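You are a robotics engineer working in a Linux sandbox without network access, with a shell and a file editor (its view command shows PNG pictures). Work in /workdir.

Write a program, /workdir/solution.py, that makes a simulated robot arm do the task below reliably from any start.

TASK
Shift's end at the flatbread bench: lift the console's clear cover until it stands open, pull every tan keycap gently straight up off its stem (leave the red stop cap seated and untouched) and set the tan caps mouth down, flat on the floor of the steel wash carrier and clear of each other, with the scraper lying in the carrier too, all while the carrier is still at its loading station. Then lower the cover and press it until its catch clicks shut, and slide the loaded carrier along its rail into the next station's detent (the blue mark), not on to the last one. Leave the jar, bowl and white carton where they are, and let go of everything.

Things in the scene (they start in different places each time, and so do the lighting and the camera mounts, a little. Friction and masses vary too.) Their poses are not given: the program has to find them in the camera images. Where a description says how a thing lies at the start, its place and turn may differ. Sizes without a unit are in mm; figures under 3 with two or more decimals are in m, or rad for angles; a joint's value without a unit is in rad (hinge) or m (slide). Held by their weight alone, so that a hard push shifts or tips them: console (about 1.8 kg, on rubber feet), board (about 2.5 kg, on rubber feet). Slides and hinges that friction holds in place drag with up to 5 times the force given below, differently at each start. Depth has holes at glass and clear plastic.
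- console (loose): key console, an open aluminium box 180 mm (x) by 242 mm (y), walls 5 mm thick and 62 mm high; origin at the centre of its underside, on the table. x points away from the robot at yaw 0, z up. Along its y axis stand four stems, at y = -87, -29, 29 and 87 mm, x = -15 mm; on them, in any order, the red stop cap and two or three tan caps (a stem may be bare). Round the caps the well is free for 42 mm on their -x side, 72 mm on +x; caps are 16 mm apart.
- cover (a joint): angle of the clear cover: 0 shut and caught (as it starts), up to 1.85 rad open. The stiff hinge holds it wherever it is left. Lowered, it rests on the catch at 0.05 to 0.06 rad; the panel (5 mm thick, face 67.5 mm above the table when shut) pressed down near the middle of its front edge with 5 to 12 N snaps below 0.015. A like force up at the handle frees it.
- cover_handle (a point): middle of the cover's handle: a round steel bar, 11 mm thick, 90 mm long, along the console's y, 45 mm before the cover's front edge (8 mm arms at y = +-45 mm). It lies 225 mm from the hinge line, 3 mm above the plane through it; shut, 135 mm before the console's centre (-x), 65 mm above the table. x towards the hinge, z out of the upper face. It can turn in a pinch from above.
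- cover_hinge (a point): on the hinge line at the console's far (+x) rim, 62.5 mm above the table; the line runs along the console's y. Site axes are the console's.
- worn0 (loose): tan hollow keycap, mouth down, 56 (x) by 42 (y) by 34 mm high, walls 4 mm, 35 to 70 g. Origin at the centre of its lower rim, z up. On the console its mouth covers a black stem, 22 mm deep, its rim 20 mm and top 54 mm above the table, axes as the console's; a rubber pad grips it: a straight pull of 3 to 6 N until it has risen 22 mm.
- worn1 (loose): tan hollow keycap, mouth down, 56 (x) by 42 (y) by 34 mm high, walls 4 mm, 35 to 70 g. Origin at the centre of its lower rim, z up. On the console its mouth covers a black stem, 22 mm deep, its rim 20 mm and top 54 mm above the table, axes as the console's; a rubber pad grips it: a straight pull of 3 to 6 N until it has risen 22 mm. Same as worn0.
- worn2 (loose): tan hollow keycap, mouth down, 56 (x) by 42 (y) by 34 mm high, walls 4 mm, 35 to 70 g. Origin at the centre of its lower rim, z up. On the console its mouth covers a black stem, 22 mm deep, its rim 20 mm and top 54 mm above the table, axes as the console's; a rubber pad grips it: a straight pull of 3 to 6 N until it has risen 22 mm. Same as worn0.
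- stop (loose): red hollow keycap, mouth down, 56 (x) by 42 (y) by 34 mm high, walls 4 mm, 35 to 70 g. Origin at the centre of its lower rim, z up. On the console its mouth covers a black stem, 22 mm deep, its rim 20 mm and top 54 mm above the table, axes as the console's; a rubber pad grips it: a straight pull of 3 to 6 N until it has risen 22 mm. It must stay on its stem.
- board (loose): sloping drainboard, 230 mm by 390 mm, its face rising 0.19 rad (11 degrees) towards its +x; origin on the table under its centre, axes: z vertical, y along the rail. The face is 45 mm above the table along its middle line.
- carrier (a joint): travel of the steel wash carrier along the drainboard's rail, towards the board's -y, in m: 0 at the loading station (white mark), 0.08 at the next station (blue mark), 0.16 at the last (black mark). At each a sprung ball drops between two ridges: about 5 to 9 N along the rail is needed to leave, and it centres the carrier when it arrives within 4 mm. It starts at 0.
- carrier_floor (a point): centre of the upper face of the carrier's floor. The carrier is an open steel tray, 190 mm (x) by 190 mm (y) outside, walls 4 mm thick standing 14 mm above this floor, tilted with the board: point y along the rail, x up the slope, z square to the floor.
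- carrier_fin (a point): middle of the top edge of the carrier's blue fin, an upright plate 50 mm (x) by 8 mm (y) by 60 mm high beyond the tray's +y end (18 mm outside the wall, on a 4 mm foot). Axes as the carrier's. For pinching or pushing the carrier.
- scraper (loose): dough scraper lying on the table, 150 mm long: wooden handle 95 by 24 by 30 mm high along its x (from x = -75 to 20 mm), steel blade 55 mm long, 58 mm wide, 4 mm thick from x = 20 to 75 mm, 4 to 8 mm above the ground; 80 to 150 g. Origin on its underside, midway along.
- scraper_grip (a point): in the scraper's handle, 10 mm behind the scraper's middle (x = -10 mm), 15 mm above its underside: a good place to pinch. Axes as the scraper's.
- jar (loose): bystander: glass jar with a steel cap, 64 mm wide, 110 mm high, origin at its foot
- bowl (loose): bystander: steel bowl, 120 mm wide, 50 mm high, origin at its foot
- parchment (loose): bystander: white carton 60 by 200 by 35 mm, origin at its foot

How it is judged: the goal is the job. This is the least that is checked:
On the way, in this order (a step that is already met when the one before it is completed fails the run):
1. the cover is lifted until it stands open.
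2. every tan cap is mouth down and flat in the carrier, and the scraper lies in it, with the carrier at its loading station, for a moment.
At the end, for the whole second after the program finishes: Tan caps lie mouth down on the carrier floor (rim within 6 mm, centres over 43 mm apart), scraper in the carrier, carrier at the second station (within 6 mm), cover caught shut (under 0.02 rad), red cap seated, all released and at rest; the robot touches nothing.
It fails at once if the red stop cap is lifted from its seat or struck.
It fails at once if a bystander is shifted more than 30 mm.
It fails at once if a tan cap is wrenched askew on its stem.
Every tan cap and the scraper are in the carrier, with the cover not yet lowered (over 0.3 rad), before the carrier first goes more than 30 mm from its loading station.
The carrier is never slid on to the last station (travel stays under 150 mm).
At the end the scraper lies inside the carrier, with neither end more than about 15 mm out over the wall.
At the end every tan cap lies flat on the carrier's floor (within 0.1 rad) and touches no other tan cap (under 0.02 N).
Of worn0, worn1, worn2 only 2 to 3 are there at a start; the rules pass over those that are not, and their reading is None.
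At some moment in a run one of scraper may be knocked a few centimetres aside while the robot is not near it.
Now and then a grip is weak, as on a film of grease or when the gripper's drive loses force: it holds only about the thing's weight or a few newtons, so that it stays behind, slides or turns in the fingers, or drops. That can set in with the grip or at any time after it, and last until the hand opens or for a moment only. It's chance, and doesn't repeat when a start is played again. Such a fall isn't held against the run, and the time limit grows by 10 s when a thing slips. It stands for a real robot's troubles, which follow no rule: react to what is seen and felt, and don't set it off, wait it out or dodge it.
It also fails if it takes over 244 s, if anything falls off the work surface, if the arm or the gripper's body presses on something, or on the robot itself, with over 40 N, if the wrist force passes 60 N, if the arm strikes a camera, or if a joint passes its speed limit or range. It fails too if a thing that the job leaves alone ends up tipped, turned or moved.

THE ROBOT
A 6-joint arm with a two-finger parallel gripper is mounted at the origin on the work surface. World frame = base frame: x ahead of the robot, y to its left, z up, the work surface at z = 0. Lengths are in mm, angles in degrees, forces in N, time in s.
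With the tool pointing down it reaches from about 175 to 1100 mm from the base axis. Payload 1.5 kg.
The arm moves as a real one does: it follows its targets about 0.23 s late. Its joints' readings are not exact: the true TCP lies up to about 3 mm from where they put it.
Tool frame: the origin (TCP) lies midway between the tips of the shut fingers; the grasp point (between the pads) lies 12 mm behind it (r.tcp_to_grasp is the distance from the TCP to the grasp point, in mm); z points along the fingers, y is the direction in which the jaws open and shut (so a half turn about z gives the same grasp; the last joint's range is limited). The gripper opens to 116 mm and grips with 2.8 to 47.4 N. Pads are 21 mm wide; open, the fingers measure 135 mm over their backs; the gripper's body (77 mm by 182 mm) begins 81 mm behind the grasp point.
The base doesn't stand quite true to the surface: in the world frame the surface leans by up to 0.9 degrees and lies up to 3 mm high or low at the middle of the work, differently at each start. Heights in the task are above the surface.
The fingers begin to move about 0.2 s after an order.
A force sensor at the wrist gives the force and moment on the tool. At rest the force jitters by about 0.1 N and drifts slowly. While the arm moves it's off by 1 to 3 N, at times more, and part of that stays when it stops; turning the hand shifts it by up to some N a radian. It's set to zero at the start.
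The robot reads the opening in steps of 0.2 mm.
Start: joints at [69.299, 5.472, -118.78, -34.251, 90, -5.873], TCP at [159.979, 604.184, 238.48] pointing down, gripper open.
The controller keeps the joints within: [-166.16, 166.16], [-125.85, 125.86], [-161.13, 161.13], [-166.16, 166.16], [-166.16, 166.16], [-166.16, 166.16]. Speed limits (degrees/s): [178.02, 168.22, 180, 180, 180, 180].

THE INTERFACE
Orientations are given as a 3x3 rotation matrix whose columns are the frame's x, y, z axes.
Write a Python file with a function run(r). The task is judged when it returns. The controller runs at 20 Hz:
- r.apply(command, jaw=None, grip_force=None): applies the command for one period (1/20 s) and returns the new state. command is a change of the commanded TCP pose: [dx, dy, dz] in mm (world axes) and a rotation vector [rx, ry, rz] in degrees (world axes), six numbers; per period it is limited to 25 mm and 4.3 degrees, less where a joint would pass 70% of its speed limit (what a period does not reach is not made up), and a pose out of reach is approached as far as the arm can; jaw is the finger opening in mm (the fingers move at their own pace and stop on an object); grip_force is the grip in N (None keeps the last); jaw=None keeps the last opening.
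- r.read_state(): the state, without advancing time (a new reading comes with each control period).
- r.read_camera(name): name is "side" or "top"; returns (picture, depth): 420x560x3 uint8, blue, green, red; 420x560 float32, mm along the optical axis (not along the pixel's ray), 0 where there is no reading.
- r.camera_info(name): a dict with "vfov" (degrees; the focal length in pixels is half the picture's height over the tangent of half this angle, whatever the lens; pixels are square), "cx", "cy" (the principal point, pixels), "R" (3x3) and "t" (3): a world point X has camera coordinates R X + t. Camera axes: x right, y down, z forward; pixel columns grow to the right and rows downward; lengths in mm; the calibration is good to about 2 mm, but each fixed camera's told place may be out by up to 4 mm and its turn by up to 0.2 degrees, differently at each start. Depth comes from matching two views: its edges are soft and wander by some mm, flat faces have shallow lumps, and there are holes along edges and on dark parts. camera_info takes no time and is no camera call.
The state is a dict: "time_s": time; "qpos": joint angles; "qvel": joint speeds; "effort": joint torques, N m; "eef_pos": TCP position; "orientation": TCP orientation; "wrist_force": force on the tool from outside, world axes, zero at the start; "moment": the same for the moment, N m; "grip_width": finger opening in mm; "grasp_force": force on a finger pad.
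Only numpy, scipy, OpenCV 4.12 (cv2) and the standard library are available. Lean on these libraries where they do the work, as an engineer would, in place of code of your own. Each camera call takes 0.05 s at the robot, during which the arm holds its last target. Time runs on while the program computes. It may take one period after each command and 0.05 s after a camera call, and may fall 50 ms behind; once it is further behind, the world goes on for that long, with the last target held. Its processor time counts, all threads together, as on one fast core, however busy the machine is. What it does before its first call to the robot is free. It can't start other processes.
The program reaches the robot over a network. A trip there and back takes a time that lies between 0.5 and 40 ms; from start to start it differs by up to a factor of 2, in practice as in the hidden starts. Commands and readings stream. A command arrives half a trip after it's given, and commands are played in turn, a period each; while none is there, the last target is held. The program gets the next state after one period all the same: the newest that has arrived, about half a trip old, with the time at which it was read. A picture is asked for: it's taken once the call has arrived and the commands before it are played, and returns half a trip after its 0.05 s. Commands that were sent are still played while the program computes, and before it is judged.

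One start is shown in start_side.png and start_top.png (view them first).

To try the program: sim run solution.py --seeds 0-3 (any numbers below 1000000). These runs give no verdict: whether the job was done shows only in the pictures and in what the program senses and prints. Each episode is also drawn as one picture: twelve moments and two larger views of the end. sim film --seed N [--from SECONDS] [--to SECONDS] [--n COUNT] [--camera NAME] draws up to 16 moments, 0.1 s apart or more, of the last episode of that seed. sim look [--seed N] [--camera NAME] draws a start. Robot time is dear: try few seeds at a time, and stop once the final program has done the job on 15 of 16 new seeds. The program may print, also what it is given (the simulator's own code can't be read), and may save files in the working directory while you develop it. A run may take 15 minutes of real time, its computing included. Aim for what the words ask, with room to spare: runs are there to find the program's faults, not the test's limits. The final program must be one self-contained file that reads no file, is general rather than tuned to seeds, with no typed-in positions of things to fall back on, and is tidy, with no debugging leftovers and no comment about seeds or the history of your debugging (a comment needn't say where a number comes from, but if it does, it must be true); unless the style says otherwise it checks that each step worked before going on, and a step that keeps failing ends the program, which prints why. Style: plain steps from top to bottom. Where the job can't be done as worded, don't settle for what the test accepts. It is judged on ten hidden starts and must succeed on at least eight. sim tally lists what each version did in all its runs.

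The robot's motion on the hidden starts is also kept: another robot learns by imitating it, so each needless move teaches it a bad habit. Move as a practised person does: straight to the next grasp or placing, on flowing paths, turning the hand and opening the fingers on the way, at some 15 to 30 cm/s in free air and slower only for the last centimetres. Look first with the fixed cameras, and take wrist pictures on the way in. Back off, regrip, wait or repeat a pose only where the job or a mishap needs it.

```bash
cd /workdir; ls -la; sim --help; nproc; python3 -c "import numpy, scipy, cv2; print(numpy.__version__, scipy.__version__)"
```

View /workdir/start_side.png

View /workdir/start_top.png

```text
total 628
drwxr-xr-x  3 agent agent   4096 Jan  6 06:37 .
drwxr-xr-x 23 root  root    4096 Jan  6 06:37 ..
drwxr-xr-x  2 agent agent   4096 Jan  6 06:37 pics
-rw-r--r--  1 agent agent 320500 Jan  1  1970 start_side.png
-rw-r--r--  1 agent agent 306013 Jan  1  1970 start_top.png
usage: sim [-h] {run,look,film,tally} ...

positional arguments:
  {run,look,film,tally}

options:
  -h, --help            show this help message and exit
4
2.3.5 1.16.1
```

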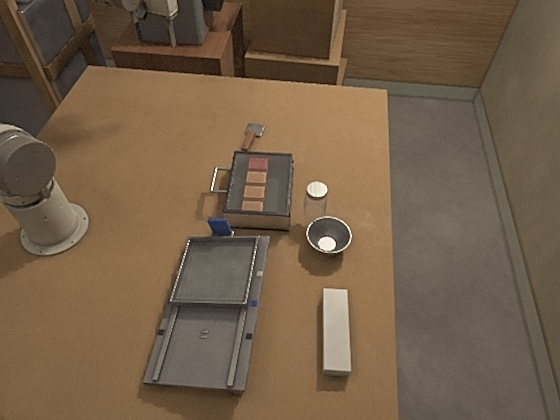

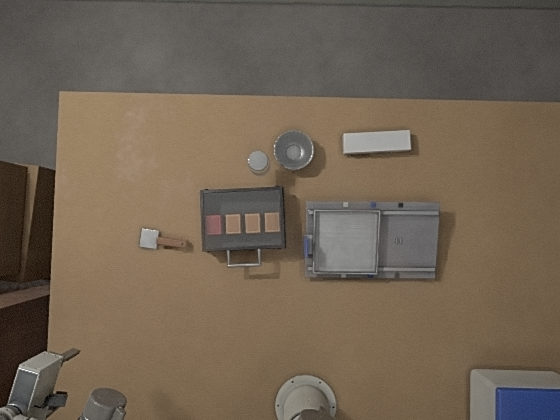

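```bash
cd /workdir; for c in run look film tally; do sim $c --help; done; ls pics; sim tally; for s in 1 2 3 4 5 6; do sim look --seed $s; done; ls pics
```

```text
usage: sim run [-h] [--seeds SEEDS] [--film] program

positional arguments:
  program

options:
  -h, --help     show this help message and exit
  --seeds SEEDS
  --film
usage: sim look [-h] [--seed SEED] [--camera CAMERA]

options:
  -h, --help       show this help message and exit
  --seed SEED
  --camera CAMERA
usage: sim film [-h] [--seed SEED] [--from START] [--to STOP] [--n N]
                [--camera CAMERA]

options:
  -h, --help       show this help message and exit
  --seed SEED
  --from START
  --to STOP
  --n N
  --camera CAMERA
usage: sim tally [-h] [program]

positional arguments:
  program

options:
  -h, --help  show this help message and exit
no runs yet
picture: /workdir/pics/look_1.png
picture: /workdir/pics/look_2.png
picture: /workdir/pics/look_3.png
picture: /workdir/pics/look_4.png
picture: /workdir/pics/look_5.png
picture: /workdir/pics/look_6.png
look_1.png
look_2.png
look_3.png
look_4.png
look_5.png
look_6.png
```

View /workdir/pics/look_1.png

View /workdir/pics/look_2.png

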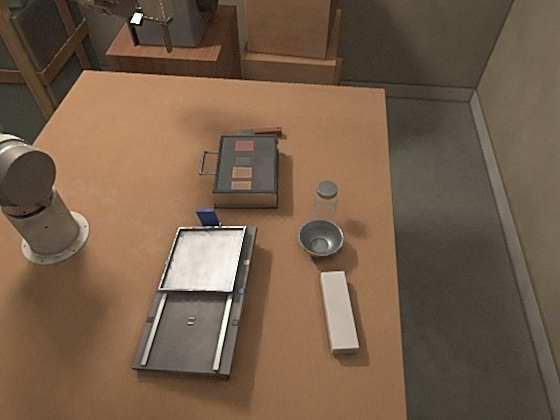

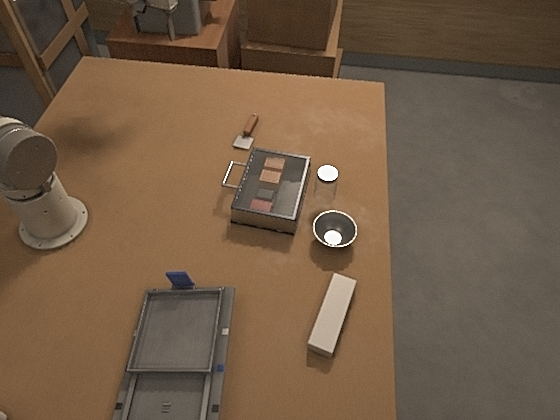

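```bash
cd /workdir; mkdir -p data; cat > grab.py <<'E'
import numpy as np, pickle, os, time
def run(r):
    d={}
    for c in ("top","side"):
        d[c]=[r.read_camera(c) for _ in range(3)]; d[c+"_info"]=r.camera_info(c)
    d["s"]=r.read_state()
    n=len(os.listdir("data"))
    pickle.dump(d,open("data/g_%d.pkl"%time.time_ns(),"wb"))
    print(d["s"], d["top_info"], d["side_info"], r.tcp_to_grasp, [a for a in dir(r) if a[0]!='_'])
E
time sim run grab.py --seeds 0-0; ls data pics
```

```text
seed 0: ran (1.79 s)
  peaks (forces smoothed over 0.04 s; joint_speed as a share of its limit): {'wrist_N': 0.02, 'joint_speed': 0.0}
  printed:
    {'time_s': 0.475, 'qpos': array([  69.29874898,    5.50115829, -118.82125429,  -34.23187318,
             89.99992988,   -5.87331777]), 'qvel': array([ 0.06313334,  0.01176638,  0.02135296, -0.04481936,  0.18027654,
           -0.08235856]), 'effort': array([-1.14220996e-02, -2.07076313e+01,  2.28333891e+01, -2.34993660e+00,
           -3.38825099e-03, -4.58891697e-04]), 'eef_pos': array([159.8145113 , 603.73085828, 237.68709054]), 'orientation': array([[ 2.55916641e-01,  9.66698692e-01, -5.57451999e-04],
           [ 9.66697575e-01, -2.55917198e-01, -1.47861839e-03],
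           [-1.57204002e-03, -1.60484444e-04, -9.99998751e-01]]), 'wrist_force': array([ 0.01445705, -0.16968657, -0.27253431]), 'moment': array([-3.62952081e-03,  2.40043870e-03,  1.44018903e-05]), 'grasp_force': 0.0, 'grip_width': 115.977} {'vfov': 54.768540167506956, 'cx': 277.630655616729, 'cy': 212.57839142717899, 'R': array([[-0.00593369, -0.99996431, -0.00601412],
           [-0.99751753,  0.00634097, -0.07013248],
           [ 0.07016812,  0.00558304, -0.99751956]]), 't': array([  83.81590031,  605.84145335, 1191.45018675])} {'vfov': 52.201089328946686, 'cx': 269.10075390760755, 'cy': 208.0340762136197, 'R': array([[ 0.98842547,  0.15153294,  0.00727093],
           [ 0.12072181, -0.75661481, -0.64261985],
           [-0.09187678,  0.63605958, -0.76615068]]), 't': array([-609.37168839,   49.30465901, 1211.41373157])} 11.5 ['PlanningError', 'apply', 'camera_info', 'read_camera', 'read_state', 'tcp_to_grasp']
1 run
data:
g_1799217481998698552.pkl

pics:
look_1.png
look_2.png
look_3.png
look_4.png
look_5.png
look_6.png

real	0m3.954s
user	0m0.024s
sys	0m0.004s
```

```bash
cd /workdir; sed -i '/print(/d' grab.py; mv data/g_* data/s0.pkl; for s in $(seq 1 19); do sim run grab.py --seeds $s-$s >/dev/null; mv data/g_* data/s$s.pkl; done; ls data; cat > v.py <<'E'
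import pickle,cv2,numpy as np
for c in ("top","side"):
  ims=[]
  for s in range(20):
    d=pickle.load(open(f"data/s{s}.pkl","rb")); im=d[c][0][0]
    ims.append(im[70:350,80:520] if c=="top" else im[80:420,80:440])
  cv2.imwrite(f"pics/all_{c}.png",np.vstack([np.hstack(ims[i*4:i*4+4]) for i in range(5)]))
E
python3 v.py
```

View /workdir/pics/all_top.png

View /workdir/pics/all_side.png

```text
s0.pkl
s1.pkl
s10.pkl
s11.pkl
s12.pkl
s13.pkl
s14.pkl
s15.pkl
s16.pkl
s17.pkl
s18.pkl
s19.pkl
s2.pkl
s3.pkl
s4.pkl
s5.pkl
s6.pkl
s7.pkl
s8.pkl
s9.pkl
```

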